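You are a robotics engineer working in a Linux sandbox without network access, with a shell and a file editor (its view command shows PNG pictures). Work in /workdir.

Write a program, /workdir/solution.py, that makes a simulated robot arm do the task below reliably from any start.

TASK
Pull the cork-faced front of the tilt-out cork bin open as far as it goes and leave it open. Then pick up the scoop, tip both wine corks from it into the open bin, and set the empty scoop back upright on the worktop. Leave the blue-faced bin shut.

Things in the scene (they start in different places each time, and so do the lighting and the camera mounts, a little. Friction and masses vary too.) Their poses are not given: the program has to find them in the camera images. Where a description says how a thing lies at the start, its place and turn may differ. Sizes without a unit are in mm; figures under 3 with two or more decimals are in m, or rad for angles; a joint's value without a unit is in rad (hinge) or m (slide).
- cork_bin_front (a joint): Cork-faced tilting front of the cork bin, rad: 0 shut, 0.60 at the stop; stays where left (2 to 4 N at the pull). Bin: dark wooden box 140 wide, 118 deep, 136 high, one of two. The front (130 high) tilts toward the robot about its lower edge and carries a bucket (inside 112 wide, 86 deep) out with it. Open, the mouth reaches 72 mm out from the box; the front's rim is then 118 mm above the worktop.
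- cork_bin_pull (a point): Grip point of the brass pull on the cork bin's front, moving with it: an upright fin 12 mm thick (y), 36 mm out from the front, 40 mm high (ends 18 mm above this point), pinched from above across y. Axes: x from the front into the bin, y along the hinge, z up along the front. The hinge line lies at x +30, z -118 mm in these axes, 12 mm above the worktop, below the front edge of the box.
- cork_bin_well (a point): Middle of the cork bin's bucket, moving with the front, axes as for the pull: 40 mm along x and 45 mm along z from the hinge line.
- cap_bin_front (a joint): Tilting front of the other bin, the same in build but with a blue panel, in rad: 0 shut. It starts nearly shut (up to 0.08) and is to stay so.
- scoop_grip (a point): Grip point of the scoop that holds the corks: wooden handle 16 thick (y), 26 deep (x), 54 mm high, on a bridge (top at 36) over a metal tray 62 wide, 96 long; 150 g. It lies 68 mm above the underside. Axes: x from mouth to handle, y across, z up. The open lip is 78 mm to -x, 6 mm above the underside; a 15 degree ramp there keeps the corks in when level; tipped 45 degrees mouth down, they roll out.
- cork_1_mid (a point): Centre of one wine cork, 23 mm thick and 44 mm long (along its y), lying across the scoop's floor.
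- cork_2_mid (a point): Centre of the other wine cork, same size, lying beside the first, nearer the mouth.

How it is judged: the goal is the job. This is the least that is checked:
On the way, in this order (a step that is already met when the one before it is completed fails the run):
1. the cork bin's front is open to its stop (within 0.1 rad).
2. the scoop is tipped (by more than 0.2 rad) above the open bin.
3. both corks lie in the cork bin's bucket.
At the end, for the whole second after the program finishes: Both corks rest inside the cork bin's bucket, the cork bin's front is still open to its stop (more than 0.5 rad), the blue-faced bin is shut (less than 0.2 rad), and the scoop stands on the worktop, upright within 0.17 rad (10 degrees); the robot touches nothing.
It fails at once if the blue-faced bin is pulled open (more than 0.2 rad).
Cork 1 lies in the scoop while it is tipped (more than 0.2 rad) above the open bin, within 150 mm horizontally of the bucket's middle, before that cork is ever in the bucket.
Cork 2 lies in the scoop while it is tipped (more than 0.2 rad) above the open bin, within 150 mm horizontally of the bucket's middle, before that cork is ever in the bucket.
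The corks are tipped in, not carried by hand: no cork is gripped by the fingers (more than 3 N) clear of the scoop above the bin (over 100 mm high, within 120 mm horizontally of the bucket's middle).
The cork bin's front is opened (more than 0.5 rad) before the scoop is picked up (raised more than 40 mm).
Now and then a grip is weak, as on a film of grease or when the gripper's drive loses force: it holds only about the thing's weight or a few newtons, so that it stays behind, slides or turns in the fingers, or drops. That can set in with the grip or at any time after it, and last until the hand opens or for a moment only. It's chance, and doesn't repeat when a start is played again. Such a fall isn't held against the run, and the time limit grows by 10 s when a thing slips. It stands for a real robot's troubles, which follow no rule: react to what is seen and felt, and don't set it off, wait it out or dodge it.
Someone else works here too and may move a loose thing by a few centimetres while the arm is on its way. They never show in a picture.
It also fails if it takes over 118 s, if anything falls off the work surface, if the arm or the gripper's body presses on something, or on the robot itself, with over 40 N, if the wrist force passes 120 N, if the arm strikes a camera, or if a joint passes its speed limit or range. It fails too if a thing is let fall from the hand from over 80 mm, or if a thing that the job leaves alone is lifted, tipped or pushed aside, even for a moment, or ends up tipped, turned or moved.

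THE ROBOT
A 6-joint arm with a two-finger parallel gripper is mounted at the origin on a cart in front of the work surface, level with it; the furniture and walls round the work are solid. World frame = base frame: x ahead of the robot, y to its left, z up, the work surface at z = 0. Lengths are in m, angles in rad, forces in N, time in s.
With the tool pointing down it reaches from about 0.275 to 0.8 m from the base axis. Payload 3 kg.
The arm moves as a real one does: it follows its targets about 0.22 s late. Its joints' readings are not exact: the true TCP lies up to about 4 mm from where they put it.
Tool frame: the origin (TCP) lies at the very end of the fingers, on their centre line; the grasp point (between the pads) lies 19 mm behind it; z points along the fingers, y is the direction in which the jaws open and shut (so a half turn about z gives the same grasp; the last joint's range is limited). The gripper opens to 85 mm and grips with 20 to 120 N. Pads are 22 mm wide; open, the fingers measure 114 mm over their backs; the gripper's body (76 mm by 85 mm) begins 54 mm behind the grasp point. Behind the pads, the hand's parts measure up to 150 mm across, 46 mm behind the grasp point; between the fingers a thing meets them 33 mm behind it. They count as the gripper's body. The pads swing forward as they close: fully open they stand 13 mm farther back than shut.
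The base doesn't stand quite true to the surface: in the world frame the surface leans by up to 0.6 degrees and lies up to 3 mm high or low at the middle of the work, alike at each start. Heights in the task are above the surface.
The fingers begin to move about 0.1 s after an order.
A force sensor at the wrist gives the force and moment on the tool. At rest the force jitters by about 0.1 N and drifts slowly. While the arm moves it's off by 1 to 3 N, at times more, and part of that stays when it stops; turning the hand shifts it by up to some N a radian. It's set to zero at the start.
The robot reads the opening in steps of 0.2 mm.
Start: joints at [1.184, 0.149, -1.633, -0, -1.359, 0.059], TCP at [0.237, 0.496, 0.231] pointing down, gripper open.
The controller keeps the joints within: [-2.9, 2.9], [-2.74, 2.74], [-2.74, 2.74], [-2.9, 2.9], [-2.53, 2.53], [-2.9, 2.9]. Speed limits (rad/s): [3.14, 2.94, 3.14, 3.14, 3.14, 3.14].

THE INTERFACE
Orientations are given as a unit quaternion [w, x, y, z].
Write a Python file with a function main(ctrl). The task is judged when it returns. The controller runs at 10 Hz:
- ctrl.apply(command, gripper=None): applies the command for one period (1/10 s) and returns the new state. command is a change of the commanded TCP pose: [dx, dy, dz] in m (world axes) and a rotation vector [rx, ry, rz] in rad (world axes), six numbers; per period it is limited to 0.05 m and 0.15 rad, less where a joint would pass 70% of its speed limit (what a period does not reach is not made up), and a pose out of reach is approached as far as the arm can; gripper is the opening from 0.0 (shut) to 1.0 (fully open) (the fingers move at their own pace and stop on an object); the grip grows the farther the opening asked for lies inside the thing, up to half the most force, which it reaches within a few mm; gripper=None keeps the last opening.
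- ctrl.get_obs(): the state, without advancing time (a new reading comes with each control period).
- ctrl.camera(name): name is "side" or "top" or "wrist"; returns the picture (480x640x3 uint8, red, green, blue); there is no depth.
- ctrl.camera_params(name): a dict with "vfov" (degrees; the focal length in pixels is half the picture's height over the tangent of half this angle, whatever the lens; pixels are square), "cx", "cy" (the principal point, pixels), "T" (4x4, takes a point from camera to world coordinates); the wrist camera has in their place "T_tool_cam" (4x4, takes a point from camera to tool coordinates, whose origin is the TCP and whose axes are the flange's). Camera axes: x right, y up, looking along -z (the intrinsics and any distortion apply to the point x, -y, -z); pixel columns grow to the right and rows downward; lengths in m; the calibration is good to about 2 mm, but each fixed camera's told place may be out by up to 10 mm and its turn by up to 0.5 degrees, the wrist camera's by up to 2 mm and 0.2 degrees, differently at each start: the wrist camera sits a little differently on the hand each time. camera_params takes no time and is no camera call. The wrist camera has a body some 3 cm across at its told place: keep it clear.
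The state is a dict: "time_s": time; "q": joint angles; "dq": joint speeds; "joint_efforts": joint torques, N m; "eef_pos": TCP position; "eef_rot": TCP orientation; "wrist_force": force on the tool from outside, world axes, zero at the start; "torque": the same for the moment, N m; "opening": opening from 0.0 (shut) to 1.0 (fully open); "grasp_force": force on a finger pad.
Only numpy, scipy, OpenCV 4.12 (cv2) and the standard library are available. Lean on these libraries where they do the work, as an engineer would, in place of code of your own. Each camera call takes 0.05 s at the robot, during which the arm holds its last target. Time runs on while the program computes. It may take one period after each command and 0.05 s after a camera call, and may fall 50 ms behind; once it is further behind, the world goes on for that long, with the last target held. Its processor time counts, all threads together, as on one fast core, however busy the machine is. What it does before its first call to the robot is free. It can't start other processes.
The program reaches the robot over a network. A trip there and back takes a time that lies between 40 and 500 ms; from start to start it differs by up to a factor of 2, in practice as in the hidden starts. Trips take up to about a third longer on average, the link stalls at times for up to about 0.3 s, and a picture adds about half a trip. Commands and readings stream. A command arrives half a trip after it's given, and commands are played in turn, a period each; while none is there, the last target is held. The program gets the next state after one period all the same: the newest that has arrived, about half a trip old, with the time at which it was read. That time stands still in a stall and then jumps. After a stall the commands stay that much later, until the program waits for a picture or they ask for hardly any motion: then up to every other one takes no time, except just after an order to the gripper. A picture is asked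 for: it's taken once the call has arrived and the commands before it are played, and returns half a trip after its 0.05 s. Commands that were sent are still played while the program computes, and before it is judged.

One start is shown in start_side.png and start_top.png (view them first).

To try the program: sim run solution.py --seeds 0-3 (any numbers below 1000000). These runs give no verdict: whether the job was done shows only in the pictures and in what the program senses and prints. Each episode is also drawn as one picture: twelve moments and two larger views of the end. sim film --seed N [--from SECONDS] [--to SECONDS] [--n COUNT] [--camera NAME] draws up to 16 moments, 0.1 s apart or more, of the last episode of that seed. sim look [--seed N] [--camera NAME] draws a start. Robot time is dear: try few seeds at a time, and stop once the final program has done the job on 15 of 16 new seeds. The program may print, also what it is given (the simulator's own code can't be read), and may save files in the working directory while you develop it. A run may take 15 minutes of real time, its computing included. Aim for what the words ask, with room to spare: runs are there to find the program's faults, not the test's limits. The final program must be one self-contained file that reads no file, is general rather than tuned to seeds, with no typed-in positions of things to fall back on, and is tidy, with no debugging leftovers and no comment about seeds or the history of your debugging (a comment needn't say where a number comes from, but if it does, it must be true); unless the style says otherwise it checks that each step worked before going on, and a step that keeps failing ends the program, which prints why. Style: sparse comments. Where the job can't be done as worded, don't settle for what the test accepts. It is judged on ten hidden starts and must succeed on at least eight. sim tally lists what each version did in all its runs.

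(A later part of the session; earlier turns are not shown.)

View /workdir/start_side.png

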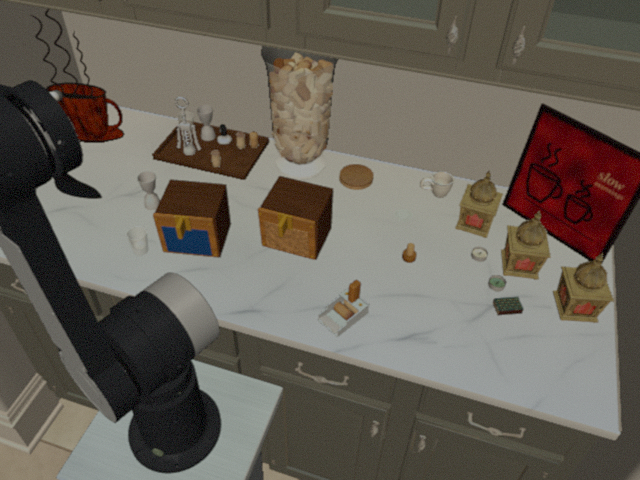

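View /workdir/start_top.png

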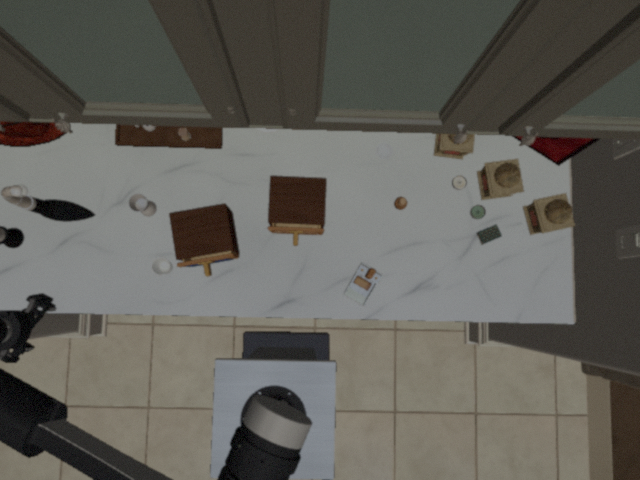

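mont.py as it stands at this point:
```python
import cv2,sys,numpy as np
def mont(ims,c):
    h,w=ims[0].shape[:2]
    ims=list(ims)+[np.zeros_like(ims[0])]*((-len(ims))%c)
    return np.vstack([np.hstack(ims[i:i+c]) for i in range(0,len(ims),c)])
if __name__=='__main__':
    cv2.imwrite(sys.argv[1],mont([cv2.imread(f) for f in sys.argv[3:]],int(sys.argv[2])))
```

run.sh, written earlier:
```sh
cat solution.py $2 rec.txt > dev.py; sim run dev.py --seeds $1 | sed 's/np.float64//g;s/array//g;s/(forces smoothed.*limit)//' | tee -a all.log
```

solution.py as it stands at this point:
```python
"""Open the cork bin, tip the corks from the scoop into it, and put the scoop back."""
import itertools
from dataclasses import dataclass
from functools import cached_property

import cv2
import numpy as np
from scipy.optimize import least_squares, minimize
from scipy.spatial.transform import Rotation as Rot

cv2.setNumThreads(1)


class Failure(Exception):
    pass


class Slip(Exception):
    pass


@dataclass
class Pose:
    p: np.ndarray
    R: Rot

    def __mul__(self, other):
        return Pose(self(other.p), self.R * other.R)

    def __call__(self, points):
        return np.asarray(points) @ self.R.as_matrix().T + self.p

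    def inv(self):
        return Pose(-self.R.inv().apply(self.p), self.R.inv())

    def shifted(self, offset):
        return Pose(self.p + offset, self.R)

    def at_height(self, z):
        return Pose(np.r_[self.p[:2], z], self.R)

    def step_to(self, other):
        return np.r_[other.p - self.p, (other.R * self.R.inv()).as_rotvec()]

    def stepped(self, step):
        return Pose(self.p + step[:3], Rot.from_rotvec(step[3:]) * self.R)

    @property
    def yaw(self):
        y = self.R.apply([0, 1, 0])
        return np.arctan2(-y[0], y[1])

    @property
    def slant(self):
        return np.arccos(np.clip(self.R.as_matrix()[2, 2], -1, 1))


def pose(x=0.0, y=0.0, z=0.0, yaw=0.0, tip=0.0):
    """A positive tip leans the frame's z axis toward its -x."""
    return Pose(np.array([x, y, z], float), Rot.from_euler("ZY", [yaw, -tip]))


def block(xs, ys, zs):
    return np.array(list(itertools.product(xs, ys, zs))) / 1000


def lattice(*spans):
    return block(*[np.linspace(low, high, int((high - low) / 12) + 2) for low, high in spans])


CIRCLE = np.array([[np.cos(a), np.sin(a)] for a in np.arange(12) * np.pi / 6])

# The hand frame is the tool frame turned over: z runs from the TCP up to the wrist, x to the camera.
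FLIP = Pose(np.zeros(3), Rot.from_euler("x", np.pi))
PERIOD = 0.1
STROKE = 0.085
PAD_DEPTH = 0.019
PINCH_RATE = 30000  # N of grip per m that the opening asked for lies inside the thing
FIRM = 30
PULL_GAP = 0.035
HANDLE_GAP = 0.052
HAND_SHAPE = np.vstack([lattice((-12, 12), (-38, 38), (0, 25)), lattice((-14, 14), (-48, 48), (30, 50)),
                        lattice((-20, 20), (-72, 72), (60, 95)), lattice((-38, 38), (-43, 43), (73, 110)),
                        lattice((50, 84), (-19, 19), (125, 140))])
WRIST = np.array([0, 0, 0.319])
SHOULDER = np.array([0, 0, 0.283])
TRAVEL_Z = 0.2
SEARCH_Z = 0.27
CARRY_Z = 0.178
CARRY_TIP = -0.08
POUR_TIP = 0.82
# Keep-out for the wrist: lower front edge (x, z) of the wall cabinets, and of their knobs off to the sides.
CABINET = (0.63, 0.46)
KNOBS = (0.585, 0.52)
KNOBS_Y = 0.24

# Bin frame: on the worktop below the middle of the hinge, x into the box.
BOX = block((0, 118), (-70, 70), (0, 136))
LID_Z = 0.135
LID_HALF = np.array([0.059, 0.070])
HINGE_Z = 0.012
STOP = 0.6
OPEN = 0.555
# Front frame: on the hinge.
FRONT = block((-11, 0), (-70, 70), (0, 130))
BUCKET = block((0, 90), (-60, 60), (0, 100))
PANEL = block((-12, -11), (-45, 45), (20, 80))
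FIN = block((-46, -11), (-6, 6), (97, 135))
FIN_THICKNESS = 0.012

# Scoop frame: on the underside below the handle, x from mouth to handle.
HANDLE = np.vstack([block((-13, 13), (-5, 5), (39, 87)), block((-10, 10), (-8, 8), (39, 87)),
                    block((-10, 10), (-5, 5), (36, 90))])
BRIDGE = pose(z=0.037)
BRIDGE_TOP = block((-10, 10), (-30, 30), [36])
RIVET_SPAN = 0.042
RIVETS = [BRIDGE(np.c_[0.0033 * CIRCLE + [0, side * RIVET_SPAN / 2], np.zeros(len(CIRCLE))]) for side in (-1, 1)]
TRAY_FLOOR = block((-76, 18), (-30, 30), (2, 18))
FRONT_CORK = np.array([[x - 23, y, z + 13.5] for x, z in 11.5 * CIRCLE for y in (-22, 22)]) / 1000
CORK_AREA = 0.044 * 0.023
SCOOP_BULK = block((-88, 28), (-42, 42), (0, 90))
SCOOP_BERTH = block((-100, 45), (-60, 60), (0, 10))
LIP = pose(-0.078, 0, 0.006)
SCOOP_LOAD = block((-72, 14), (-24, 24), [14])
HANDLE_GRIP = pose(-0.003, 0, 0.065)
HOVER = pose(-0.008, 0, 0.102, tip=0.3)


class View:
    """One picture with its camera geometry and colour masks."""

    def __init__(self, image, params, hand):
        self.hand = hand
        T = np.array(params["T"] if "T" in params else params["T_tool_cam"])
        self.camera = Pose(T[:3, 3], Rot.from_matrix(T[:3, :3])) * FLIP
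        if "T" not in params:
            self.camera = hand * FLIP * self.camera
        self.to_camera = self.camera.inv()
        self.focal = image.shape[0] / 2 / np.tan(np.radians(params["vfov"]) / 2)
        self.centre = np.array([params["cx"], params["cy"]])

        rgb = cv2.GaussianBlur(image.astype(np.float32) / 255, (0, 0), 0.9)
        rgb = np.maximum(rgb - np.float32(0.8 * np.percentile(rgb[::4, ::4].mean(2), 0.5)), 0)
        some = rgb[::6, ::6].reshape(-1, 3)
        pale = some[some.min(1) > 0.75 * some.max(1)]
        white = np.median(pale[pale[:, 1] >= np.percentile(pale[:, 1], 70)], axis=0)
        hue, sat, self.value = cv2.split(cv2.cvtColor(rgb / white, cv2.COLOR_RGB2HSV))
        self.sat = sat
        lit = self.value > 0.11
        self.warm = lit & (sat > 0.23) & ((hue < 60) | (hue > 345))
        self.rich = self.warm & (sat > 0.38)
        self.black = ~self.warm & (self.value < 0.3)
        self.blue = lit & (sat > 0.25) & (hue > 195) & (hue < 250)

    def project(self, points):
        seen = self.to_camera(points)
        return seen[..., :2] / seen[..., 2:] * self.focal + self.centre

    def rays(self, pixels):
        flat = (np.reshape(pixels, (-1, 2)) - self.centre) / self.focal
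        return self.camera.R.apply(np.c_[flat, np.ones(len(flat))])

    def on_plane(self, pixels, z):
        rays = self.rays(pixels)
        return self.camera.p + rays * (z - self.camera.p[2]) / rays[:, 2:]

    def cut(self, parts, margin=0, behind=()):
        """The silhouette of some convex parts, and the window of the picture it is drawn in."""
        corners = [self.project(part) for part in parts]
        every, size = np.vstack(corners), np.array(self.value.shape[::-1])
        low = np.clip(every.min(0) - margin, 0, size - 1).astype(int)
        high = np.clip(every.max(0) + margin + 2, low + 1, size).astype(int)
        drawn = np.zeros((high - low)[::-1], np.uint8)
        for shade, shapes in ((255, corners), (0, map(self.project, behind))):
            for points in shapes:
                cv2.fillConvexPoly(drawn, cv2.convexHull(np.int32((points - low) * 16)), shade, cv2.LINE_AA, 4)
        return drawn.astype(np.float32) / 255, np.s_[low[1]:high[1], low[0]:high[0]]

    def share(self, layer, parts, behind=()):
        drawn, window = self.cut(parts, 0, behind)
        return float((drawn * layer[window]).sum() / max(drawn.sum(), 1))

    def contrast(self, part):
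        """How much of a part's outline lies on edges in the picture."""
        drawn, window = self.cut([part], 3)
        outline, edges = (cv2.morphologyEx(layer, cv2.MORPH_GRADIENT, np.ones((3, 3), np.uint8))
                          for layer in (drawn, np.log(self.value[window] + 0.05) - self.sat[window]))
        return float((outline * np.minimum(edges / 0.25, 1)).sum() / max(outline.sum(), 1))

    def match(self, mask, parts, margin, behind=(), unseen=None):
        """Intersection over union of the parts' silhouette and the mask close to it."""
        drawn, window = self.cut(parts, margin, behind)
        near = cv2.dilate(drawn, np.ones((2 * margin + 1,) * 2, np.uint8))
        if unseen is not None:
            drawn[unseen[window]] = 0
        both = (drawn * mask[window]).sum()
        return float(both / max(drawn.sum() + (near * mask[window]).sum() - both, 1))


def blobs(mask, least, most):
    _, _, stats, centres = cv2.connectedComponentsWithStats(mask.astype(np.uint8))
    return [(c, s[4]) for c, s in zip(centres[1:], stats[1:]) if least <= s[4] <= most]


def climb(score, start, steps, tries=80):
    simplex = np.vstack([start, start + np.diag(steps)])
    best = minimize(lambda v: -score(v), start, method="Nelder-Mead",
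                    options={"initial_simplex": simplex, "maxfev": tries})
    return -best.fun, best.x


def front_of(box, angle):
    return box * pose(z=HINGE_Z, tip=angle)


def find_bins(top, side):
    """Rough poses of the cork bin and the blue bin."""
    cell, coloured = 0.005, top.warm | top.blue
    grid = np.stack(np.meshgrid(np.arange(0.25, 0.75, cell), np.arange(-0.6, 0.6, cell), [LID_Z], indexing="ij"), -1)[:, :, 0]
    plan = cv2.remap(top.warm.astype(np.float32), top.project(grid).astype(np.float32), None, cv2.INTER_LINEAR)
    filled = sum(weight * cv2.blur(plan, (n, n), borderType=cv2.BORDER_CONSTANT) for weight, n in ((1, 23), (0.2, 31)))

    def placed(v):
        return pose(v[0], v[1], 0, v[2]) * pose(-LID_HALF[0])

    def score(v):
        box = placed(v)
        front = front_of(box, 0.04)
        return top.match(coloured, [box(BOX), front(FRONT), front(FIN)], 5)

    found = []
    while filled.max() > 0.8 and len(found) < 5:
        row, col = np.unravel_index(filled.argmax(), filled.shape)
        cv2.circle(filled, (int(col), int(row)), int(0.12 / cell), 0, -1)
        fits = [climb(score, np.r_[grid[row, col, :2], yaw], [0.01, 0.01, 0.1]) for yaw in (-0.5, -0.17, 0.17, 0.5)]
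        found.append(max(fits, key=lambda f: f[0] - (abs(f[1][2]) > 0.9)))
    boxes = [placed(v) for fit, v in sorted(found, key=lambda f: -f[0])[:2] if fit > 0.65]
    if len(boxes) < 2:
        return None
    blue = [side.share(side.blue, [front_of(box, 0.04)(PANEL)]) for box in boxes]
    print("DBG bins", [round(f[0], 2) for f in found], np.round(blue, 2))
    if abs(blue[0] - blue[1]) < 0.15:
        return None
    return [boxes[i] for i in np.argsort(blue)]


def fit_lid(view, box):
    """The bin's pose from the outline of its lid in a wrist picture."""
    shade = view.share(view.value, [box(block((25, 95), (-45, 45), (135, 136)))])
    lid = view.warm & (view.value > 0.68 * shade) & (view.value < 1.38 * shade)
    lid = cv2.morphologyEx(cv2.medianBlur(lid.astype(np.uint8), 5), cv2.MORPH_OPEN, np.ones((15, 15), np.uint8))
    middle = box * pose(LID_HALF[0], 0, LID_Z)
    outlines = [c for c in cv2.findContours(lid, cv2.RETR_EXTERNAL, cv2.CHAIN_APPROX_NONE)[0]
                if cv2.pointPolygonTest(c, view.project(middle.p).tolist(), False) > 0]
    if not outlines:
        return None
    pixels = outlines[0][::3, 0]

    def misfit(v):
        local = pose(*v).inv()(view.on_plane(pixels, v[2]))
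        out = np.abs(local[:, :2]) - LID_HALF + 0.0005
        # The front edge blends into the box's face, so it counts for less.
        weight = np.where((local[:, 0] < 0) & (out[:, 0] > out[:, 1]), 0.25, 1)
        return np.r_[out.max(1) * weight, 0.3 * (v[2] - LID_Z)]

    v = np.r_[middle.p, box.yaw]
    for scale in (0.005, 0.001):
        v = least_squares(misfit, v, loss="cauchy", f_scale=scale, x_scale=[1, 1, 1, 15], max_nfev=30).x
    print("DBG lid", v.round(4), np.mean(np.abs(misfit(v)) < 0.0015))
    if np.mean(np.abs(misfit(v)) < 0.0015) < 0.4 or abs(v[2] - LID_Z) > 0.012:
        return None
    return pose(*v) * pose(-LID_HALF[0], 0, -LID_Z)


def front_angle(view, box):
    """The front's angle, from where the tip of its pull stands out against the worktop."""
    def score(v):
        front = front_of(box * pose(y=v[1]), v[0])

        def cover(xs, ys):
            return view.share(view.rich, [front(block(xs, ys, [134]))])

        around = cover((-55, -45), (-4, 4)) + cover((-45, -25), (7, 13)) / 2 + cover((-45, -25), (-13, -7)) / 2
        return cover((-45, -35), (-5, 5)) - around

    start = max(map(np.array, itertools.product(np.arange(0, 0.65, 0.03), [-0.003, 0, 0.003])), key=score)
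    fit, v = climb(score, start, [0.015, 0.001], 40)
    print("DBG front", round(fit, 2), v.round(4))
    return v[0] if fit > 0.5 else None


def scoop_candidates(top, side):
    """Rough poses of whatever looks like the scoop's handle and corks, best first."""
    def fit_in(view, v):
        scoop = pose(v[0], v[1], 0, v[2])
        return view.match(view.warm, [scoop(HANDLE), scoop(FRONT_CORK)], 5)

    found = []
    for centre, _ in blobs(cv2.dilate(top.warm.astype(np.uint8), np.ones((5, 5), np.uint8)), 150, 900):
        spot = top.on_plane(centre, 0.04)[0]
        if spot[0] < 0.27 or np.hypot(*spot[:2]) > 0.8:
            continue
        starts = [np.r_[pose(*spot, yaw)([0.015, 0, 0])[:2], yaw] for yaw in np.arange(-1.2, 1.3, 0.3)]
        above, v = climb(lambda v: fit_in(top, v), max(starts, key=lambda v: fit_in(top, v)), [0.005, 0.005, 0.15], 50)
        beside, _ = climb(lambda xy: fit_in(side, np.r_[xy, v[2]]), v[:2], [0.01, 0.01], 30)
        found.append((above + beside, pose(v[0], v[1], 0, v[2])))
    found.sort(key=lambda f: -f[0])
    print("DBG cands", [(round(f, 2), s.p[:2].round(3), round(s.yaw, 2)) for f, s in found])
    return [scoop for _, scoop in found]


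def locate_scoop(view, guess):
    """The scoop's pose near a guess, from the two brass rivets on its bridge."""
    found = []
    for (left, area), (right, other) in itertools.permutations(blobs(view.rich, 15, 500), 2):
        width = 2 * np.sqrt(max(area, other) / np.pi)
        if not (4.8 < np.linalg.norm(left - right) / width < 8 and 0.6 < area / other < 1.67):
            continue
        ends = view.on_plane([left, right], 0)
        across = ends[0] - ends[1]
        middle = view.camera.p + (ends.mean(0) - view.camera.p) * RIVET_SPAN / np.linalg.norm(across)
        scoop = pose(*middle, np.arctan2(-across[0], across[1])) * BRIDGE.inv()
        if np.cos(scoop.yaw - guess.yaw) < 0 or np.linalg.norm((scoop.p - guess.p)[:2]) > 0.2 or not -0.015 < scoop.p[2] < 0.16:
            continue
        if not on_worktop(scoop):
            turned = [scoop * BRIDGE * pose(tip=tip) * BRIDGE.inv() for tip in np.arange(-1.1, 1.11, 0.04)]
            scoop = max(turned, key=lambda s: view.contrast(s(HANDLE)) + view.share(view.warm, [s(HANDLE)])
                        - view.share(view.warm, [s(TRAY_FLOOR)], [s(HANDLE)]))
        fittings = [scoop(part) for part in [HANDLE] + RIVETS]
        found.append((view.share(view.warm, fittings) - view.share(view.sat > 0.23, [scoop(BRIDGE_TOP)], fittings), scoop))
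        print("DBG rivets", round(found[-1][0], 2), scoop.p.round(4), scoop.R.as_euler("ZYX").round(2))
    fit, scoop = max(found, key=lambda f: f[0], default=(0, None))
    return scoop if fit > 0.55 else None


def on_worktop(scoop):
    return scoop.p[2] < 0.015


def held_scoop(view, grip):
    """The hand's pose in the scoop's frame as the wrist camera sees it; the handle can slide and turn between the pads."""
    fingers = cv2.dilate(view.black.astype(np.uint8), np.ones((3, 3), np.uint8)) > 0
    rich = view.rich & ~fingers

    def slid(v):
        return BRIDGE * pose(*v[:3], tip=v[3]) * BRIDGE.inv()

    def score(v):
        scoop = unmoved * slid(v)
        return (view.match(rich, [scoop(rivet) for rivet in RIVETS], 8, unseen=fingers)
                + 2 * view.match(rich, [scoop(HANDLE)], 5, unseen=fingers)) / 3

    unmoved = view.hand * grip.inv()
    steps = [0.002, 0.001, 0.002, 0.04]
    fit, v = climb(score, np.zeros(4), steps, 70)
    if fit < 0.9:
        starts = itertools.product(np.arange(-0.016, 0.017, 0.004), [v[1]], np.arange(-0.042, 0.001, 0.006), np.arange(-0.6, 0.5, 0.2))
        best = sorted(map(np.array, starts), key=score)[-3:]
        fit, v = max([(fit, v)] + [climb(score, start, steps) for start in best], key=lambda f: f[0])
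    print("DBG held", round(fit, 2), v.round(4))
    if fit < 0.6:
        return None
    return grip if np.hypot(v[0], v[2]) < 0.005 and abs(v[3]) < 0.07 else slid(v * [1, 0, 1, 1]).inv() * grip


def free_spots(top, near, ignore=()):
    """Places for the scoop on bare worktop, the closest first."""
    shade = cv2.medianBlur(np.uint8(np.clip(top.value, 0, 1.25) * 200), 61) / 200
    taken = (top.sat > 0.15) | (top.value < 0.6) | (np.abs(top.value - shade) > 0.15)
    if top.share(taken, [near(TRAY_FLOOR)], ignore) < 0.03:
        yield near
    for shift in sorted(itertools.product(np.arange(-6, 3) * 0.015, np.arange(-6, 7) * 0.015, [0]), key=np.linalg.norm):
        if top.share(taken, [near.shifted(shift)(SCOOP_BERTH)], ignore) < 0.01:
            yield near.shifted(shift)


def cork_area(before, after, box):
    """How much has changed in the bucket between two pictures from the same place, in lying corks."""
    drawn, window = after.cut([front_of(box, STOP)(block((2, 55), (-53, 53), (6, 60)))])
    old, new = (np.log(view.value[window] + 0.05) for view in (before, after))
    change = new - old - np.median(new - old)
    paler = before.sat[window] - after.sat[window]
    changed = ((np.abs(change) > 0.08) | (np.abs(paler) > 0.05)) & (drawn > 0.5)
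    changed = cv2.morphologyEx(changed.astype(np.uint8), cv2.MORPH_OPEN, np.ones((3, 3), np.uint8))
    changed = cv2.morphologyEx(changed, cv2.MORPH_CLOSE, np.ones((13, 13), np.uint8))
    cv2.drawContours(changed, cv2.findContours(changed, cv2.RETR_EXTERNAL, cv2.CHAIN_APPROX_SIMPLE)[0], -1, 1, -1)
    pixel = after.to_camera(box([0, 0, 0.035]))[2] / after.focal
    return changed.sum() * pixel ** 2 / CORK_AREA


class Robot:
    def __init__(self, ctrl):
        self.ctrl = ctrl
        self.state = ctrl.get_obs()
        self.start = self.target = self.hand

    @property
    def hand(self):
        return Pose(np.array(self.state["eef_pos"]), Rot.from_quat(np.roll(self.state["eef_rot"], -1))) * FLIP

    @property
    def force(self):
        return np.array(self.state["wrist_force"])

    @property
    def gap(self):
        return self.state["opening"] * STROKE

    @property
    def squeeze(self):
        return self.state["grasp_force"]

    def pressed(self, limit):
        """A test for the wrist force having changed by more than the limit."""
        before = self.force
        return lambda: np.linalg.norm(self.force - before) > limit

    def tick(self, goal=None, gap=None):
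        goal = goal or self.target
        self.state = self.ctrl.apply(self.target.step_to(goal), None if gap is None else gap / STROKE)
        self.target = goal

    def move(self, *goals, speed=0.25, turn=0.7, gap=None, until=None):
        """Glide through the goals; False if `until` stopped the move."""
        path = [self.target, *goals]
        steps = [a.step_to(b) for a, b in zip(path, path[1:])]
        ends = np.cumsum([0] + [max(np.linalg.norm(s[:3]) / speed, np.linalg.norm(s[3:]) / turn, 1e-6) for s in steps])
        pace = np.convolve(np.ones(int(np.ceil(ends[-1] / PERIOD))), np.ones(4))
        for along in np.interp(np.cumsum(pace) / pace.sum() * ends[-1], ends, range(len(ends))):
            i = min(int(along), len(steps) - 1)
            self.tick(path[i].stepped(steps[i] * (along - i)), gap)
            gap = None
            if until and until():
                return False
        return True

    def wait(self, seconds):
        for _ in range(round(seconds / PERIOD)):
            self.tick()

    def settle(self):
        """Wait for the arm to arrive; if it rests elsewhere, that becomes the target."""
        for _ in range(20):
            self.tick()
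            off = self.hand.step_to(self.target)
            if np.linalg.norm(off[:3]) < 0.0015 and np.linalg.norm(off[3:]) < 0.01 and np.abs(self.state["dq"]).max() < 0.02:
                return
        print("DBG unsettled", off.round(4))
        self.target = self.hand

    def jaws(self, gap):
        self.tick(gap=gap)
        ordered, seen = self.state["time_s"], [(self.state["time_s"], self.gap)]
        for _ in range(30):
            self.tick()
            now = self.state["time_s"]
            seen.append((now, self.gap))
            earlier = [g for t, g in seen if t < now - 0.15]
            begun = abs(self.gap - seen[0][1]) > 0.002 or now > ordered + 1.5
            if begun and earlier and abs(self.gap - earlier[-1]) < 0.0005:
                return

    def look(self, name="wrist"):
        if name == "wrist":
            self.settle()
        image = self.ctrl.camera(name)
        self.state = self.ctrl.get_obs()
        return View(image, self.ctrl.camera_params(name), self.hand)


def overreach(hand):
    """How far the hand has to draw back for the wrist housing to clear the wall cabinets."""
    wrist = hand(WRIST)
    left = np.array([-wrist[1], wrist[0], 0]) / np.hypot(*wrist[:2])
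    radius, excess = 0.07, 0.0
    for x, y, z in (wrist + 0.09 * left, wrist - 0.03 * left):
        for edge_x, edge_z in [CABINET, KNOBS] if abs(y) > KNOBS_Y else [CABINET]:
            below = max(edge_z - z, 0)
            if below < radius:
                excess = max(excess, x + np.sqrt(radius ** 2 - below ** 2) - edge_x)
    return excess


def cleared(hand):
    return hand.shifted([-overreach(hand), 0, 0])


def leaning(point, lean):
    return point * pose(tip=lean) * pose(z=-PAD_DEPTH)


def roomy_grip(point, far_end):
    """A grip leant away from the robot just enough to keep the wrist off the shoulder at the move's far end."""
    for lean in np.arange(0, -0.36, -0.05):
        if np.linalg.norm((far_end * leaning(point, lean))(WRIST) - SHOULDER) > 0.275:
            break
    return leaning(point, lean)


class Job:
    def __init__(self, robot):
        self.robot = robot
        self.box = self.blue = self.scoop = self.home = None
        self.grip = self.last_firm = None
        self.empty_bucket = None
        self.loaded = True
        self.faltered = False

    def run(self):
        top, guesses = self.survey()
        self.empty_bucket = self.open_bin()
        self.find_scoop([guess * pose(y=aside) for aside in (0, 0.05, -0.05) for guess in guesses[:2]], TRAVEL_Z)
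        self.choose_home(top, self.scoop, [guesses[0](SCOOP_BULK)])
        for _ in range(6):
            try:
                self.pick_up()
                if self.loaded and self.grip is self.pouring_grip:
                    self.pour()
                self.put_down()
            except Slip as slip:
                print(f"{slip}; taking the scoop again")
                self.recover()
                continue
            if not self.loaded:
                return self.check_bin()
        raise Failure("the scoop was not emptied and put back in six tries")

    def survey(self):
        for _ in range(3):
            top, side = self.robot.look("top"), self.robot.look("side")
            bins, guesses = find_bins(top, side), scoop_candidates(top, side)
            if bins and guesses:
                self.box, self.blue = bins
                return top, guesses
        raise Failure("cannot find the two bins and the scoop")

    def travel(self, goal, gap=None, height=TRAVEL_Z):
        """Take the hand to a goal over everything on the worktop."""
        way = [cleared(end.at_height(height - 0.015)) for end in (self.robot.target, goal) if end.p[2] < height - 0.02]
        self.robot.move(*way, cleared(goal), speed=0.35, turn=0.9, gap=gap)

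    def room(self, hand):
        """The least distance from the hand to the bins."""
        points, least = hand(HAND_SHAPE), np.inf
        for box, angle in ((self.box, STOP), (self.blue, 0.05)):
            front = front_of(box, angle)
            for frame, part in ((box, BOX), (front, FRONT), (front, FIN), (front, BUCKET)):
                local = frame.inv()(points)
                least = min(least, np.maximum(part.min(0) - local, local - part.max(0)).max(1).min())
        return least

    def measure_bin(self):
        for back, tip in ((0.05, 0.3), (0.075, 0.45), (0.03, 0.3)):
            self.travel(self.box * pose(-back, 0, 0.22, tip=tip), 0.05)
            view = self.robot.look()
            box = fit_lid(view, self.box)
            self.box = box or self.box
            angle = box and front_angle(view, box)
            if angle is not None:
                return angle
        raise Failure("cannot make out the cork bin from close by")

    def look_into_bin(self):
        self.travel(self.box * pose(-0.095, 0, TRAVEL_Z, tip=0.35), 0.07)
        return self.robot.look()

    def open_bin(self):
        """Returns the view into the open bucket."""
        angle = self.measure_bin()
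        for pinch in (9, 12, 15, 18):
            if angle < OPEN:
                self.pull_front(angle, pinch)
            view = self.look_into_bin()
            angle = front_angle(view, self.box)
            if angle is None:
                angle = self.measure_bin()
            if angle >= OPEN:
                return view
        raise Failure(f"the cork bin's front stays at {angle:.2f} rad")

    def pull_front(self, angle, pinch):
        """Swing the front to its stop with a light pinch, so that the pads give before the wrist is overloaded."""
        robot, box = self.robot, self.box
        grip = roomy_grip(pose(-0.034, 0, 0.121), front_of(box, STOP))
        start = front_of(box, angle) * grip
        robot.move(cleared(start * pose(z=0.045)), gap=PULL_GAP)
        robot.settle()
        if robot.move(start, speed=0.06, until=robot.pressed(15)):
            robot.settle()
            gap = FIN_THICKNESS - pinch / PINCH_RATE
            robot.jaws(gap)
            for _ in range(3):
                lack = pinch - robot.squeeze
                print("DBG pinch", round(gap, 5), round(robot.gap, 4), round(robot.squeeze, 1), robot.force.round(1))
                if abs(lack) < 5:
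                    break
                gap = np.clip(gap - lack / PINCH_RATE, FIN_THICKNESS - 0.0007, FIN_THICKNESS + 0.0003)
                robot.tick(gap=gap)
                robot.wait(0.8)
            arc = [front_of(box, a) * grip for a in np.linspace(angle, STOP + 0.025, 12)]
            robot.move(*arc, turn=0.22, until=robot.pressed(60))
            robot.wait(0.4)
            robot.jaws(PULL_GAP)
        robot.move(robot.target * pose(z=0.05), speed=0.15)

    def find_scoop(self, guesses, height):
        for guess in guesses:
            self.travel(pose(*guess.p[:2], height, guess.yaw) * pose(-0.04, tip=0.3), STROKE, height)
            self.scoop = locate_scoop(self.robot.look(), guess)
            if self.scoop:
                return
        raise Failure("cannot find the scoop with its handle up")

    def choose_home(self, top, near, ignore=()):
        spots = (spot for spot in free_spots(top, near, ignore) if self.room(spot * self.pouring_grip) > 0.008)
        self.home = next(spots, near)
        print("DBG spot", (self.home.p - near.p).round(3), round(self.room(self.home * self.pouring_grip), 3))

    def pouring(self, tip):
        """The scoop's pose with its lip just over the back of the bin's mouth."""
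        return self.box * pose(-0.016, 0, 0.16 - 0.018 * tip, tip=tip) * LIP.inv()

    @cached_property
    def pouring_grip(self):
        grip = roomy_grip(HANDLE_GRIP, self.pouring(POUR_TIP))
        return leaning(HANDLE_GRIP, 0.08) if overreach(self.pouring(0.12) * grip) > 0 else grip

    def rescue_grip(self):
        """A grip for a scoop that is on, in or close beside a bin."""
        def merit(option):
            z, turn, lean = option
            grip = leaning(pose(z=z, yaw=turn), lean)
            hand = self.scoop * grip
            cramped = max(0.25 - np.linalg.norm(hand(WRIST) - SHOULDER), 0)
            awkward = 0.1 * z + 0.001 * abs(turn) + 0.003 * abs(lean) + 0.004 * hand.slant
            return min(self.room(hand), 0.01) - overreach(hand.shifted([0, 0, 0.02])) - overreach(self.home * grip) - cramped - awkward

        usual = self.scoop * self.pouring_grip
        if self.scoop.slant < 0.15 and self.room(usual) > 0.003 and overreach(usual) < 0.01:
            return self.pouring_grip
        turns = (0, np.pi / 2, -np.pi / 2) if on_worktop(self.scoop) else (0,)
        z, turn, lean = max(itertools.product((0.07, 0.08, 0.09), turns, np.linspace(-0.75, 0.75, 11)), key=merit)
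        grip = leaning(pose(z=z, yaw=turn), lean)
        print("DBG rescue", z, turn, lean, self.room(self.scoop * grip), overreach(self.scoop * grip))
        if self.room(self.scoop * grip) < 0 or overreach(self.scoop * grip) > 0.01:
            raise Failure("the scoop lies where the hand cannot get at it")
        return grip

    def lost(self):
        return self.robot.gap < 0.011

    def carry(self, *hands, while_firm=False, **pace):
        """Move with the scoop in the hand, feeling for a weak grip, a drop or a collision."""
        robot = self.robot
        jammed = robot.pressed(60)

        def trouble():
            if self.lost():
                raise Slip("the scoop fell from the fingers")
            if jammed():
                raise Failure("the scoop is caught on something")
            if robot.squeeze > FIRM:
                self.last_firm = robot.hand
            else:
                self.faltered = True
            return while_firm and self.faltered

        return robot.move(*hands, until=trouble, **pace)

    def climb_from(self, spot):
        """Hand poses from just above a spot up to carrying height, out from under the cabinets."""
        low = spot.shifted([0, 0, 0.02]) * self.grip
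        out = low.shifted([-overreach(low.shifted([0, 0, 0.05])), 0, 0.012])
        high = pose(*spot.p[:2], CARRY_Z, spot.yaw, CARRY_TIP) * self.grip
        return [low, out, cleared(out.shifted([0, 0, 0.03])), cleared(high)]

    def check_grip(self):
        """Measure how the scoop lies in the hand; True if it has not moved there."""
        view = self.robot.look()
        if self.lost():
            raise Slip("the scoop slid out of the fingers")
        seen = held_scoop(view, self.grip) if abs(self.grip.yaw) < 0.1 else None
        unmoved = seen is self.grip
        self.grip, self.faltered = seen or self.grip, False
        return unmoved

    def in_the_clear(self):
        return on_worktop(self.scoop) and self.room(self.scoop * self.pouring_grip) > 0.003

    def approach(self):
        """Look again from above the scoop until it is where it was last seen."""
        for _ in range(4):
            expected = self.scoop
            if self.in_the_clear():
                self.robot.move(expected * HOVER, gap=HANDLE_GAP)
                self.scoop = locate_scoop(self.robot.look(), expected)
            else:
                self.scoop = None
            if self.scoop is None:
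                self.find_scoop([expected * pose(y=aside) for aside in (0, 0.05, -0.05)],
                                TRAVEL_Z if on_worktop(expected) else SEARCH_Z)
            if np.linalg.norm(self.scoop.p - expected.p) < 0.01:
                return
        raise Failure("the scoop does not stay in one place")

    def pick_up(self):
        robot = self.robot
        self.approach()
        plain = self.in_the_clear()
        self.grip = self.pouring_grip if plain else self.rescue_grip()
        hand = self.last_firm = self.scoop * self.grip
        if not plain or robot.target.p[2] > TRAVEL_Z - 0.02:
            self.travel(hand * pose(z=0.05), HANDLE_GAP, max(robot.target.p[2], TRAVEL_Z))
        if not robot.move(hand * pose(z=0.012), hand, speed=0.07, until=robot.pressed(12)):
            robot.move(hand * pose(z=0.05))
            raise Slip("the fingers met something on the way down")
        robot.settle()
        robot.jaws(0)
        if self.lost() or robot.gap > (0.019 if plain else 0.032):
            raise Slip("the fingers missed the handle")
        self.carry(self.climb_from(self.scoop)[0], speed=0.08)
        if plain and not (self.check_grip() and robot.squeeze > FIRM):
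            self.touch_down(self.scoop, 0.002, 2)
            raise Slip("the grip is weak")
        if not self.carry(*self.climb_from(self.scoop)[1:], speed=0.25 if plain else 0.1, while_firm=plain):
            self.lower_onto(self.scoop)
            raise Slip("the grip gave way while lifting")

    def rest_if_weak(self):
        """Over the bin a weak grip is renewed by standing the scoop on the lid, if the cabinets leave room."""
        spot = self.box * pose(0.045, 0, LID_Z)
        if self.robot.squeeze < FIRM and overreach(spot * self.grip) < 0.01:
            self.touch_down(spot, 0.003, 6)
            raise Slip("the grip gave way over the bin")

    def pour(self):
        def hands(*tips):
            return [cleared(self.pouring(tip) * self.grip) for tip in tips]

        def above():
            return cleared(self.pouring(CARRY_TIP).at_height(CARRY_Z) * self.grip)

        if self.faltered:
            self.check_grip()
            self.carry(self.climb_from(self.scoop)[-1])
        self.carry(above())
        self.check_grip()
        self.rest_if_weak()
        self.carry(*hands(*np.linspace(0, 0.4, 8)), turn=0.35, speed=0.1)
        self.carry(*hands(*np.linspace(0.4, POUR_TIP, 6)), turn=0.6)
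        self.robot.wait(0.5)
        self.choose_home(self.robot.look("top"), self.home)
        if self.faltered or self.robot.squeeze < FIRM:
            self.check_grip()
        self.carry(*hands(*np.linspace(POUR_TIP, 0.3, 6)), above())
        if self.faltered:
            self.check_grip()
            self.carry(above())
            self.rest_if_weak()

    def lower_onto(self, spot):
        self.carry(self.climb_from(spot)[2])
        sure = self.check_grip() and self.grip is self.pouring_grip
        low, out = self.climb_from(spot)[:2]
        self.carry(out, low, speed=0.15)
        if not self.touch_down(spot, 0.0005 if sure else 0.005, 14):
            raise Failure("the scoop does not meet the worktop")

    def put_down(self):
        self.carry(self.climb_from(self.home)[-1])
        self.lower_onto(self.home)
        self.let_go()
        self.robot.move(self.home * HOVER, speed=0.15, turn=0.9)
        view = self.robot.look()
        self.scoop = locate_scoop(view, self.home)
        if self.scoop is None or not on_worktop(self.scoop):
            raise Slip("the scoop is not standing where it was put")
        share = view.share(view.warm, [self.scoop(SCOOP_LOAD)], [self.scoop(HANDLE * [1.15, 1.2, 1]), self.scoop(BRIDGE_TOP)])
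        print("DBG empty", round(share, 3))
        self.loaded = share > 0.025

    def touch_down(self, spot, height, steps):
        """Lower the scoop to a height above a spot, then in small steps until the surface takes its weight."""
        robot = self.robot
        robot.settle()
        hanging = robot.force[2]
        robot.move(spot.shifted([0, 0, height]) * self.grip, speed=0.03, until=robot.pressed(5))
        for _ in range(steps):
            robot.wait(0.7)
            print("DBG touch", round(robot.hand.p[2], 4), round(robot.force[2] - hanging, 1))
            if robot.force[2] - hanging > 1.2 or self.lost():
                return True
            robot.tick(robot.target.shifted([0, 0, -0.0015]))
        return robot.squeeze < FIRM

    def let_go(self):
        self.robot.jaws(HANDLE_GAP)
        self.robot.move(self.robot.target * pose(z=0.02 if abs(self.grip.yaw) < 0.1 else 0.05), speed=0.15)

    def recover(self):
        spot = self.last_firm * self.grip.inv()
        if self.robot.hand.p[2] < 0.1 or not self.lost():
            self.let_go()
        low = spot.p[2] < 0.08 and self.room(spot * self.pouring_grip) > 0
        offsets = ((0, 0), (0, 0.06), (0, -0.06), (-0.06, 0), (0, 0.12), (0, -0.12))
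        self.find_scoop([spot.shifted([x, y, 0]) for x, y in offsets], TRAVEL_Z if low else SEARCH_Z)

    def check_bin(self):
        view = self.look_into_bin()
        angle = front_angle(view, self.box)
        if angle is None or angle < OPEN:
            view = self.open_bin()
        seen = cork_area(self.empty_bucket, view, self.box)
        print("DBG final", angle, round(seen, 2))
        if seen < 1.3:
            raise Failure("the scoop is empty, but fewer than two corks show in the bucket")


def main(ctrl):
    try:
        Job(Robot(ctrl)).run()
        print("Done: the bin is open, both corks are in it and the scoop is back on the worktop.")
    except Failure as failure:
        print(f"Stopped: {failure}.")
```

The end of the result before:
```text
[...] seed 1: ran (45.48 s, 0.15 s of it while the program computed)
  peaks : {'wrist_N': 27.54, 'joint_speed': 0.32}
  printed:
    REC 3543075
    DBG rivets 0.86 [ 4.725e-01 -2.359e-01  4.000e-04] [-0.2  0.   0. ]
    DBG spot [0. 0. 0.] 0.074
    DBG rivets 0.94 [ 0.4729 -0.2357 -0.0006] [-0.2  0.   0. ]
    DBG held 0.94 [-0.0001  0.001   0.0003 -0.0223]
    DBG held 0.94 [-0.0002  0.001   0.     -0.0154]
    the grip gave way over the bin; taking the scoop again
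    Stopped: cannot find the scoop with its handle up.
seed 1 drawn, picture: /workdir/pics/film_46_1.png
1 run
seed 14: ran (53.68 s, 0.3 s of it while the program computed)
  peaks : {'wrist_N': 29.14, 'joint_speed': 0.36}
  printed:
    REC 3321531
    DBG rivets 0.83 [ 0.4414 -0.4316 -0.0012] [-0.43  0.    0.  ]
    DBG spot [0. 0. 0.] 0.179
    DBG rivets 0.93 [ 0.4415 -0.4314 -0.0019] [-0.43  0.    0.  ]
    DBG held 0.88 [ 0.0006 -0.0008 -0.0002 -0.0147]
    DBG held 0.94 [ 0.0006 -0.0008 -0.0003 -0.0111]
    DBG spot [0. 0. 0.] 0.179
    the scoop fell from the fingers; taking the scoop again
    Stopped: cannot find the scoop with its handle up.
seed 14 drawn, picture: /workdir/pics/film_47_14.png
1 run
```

```bash
cd /workdir; tail -60 all.log | grep -e rivets -e touch; python3 -c "
import pickle
from mont import *
out=[]
for k in (3543075,3321531):
    S=pickle.load(open(f'd/run_{k}.pkl','rb'))[2];out+=[S[j][2][:,:,::-1] for j in range(-6,0)]
cv2.imwrite('m.png',mont(out,3))"; cp d/run_3543075.pkl d/lid.pkl; cp d/run_3321531.pkl d/near.pkl
```

View /workdir/m.png

```text
    DBG rivets 0.94 [ 0.477  -0.3677 -0.001 ] [0.14 0.   0.  ]
    DBG touch 0.0491 3.9
    DBG rivets 0.87 [ 0.4776 -0.3676 -0.0017] [0.14 0.   0.  ]
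    DBG rivets 0.89 [ 0.4776 -0.3676 -0.0012] [0.14 0.   0.  ]
    DBG touch 0.0464 0.3
    DBG touch 0.0455 10.5
    DBG rivets 0.88 [ 0.4766 -0.3685 -0.0011] [0.14 0.   0.  ]
    DBG rivets 0.86 [ 4.725e-01 -2.359e-01  4.000e-04] [-0.2  0.   0. ]
    DBG rivets 0.94 [ 0.4729 -0.2357 -0.0006] [-0.2  0.   0. ]
    DBG touch 0.1835 12.7
    DBG rivets 0.83 [ 0.4414 -0.4316 -0.0012] [-0.43  0.    0.  ]
    DBG rivets 0.93 [ 0.4415 -0.4314 -0.0019] [-0.43  0.    0.  ]
```

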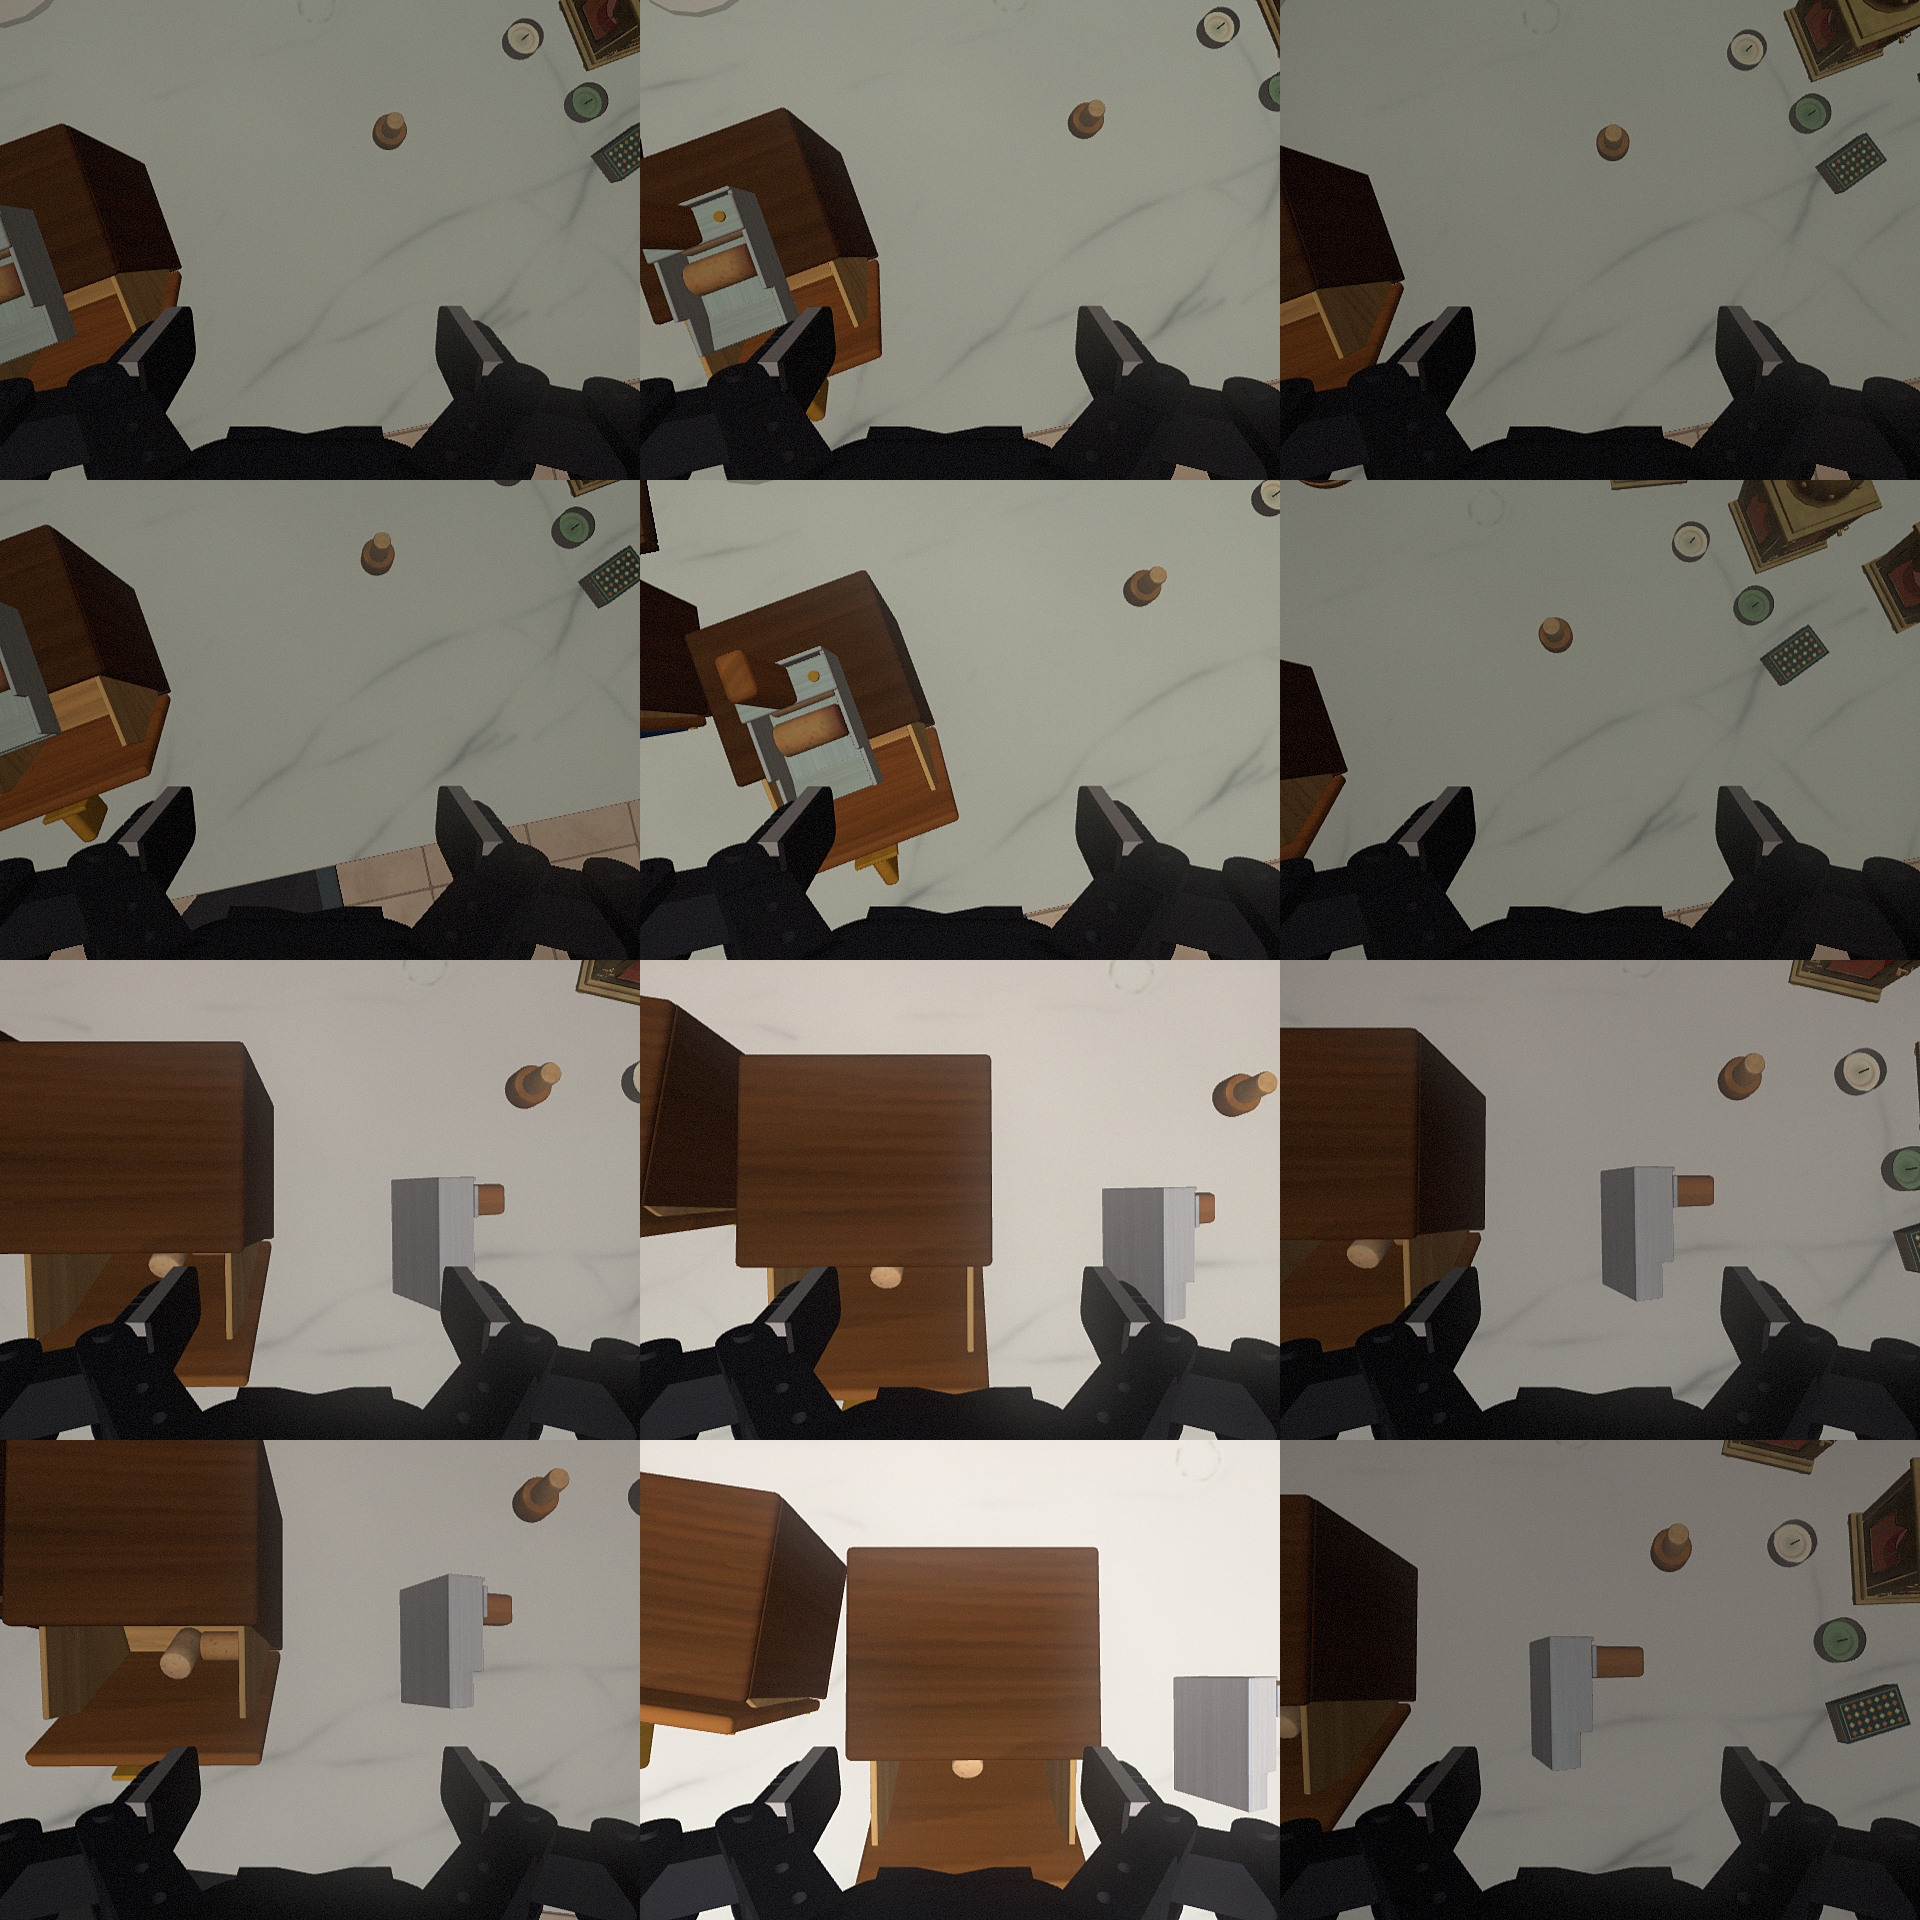

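```bash
cd /workdir; python3 - <<'E'
s=open('solution.py').read()
def rep(a,b):
    global s
    assert a in s,a
    s=s.replace(a,b)
rep('''            if robot.squeeze > FIRM:
                self.last_firm = robot.hand
            else:
                self.faltered = True
''','''            if robot.squeeze > 1:
                self.last_firm = robot.hand
            self.faltered |= robot.squeeze < FIRM
''')
rep("            robot.wait(0.7)\n","            robot.wait(0.7)\n            self.last_firm = robot.hand\n")
rep('''        seen = held_scoop(''','''        self.last_firm = view.hand
        seen = held_scoop(''')
rep("last_firm","last_held")
open('solution.py','w').write(s)
E
sed -i 's/self.carry(self.climb_from(spot)\[-1\], spot.at_height(.075) \* self.grip)/self.carry(spot.at_height(.18)*self.grip); self.robot.settle(); self.carry(spot.at_height(.049) * self.grip, speed=.1)/' near.txt
F='-e bins -e touch -e lid -e pinch -e cands -e front'
sh run.sh 1 weak.txt | grep -v $F -e "rivets -"; sh run.sh 14 near.txt | grep -v $F -e "rivets -"
```

```text
seed 1: ran (60.56 s, 0.18 s of it while the program computed)
  peaks : {'wrist_N': 27.59, 'joint_speed': 0.32}
  printed:
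    REC 3543075
    DBG rivets 0.86 [ 0.4727 -0.236  -0.0006] [-0.2  0.   0. ]
    DBG spot [0. 0. 0.] 0.074
    DBG rivets 0.94 [ 0.4728 -0.2356 -0.0009] [-0.2  0.   0. ]
    DBG held 0.94 [-0.0002  0.001   0.0001 -0.0204]
    DBG held 0.94 [ 0.0001  0.001   0.0007 -0.0253]
    the grip gave way over the bin; taking the scoop again
    DBG rivets 0.9 [ 0.5056 -0.0072  0.1363] [ 0.16 -0.02  0.  ]
    DBG rivets 0.9 [ 0.5056 -0.0071  0.137 ] [ 0.17 -0.02  0.  ]
    DBG held 0.94 [-0.0004  0.001  -0.0004 -0.0335]
    DBG spot [0. 0. 0.] 0.074
    DBG held 0.95 [ 0.0002  0.0009  0.0009 -0.0405]
    DBG rivets 0.9 [ 0.4724 -0.2348 -0.001 ] [-0.2  0.   0. ]
    DBG empty 0.0
    DBG final 0.6020626831054686 2.5
    Done: the bin is open, both corks are in it and the scoop is back on the worktop.
seed 1 drawn, picture: /workdir/pics/film_48_1.png
1 run
seed 14: ran (74.6 s, 0.42 s of it while the program computed)
  peaks : {'wrist_N': 29.39, 'joint_speed': 0.36}
  printed:
    REC 3321531
    DBG rivets 0.84 [ 0.4414 -0.4316 -0.0017] [-0.43  0.    0.  ]
    DBG spot [0. 0. 0.] 0.179
    DBG rivets 0.93 [ 0.4416 -0.4314 -0.0018] [-0.43  0.    0.  ]
    DBG held 0.88 [ 0.0004 -0.0007 -0.0006 -0.0112]
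    DBG held 0.94 [ 0.0003 -0.0007 -0.0009 -0.0058]
    DBG spot [0. 0. 0.] 0.179
    the scoop fell from the fingers; taking the scoop again
    DBG rivets 0.78 [ 0.5023 -0.2239 -0.0015] [0.02 0.   0.  ]
    DBG rivets 0.83 [ 0.5023 -0.2238 -0.0016] [0.01 0.   0.  ]
    DBG rescue 0.07 1.5707963267948966 0.0 0.011059135158173111 0.0
    DBG rivets 0.86 [ 0.4405 -0.4306 -0.0019] [-0.44  0.    0.  ]
    DBG empty 0.0
    DBG final 0.5946853637695307 2.18
    Done: the bin is open, both corks are in it and the scoop is back on the worktop.
seed 14 drawn, picture: /workdir/pics/film_49_14.png
1 run
```

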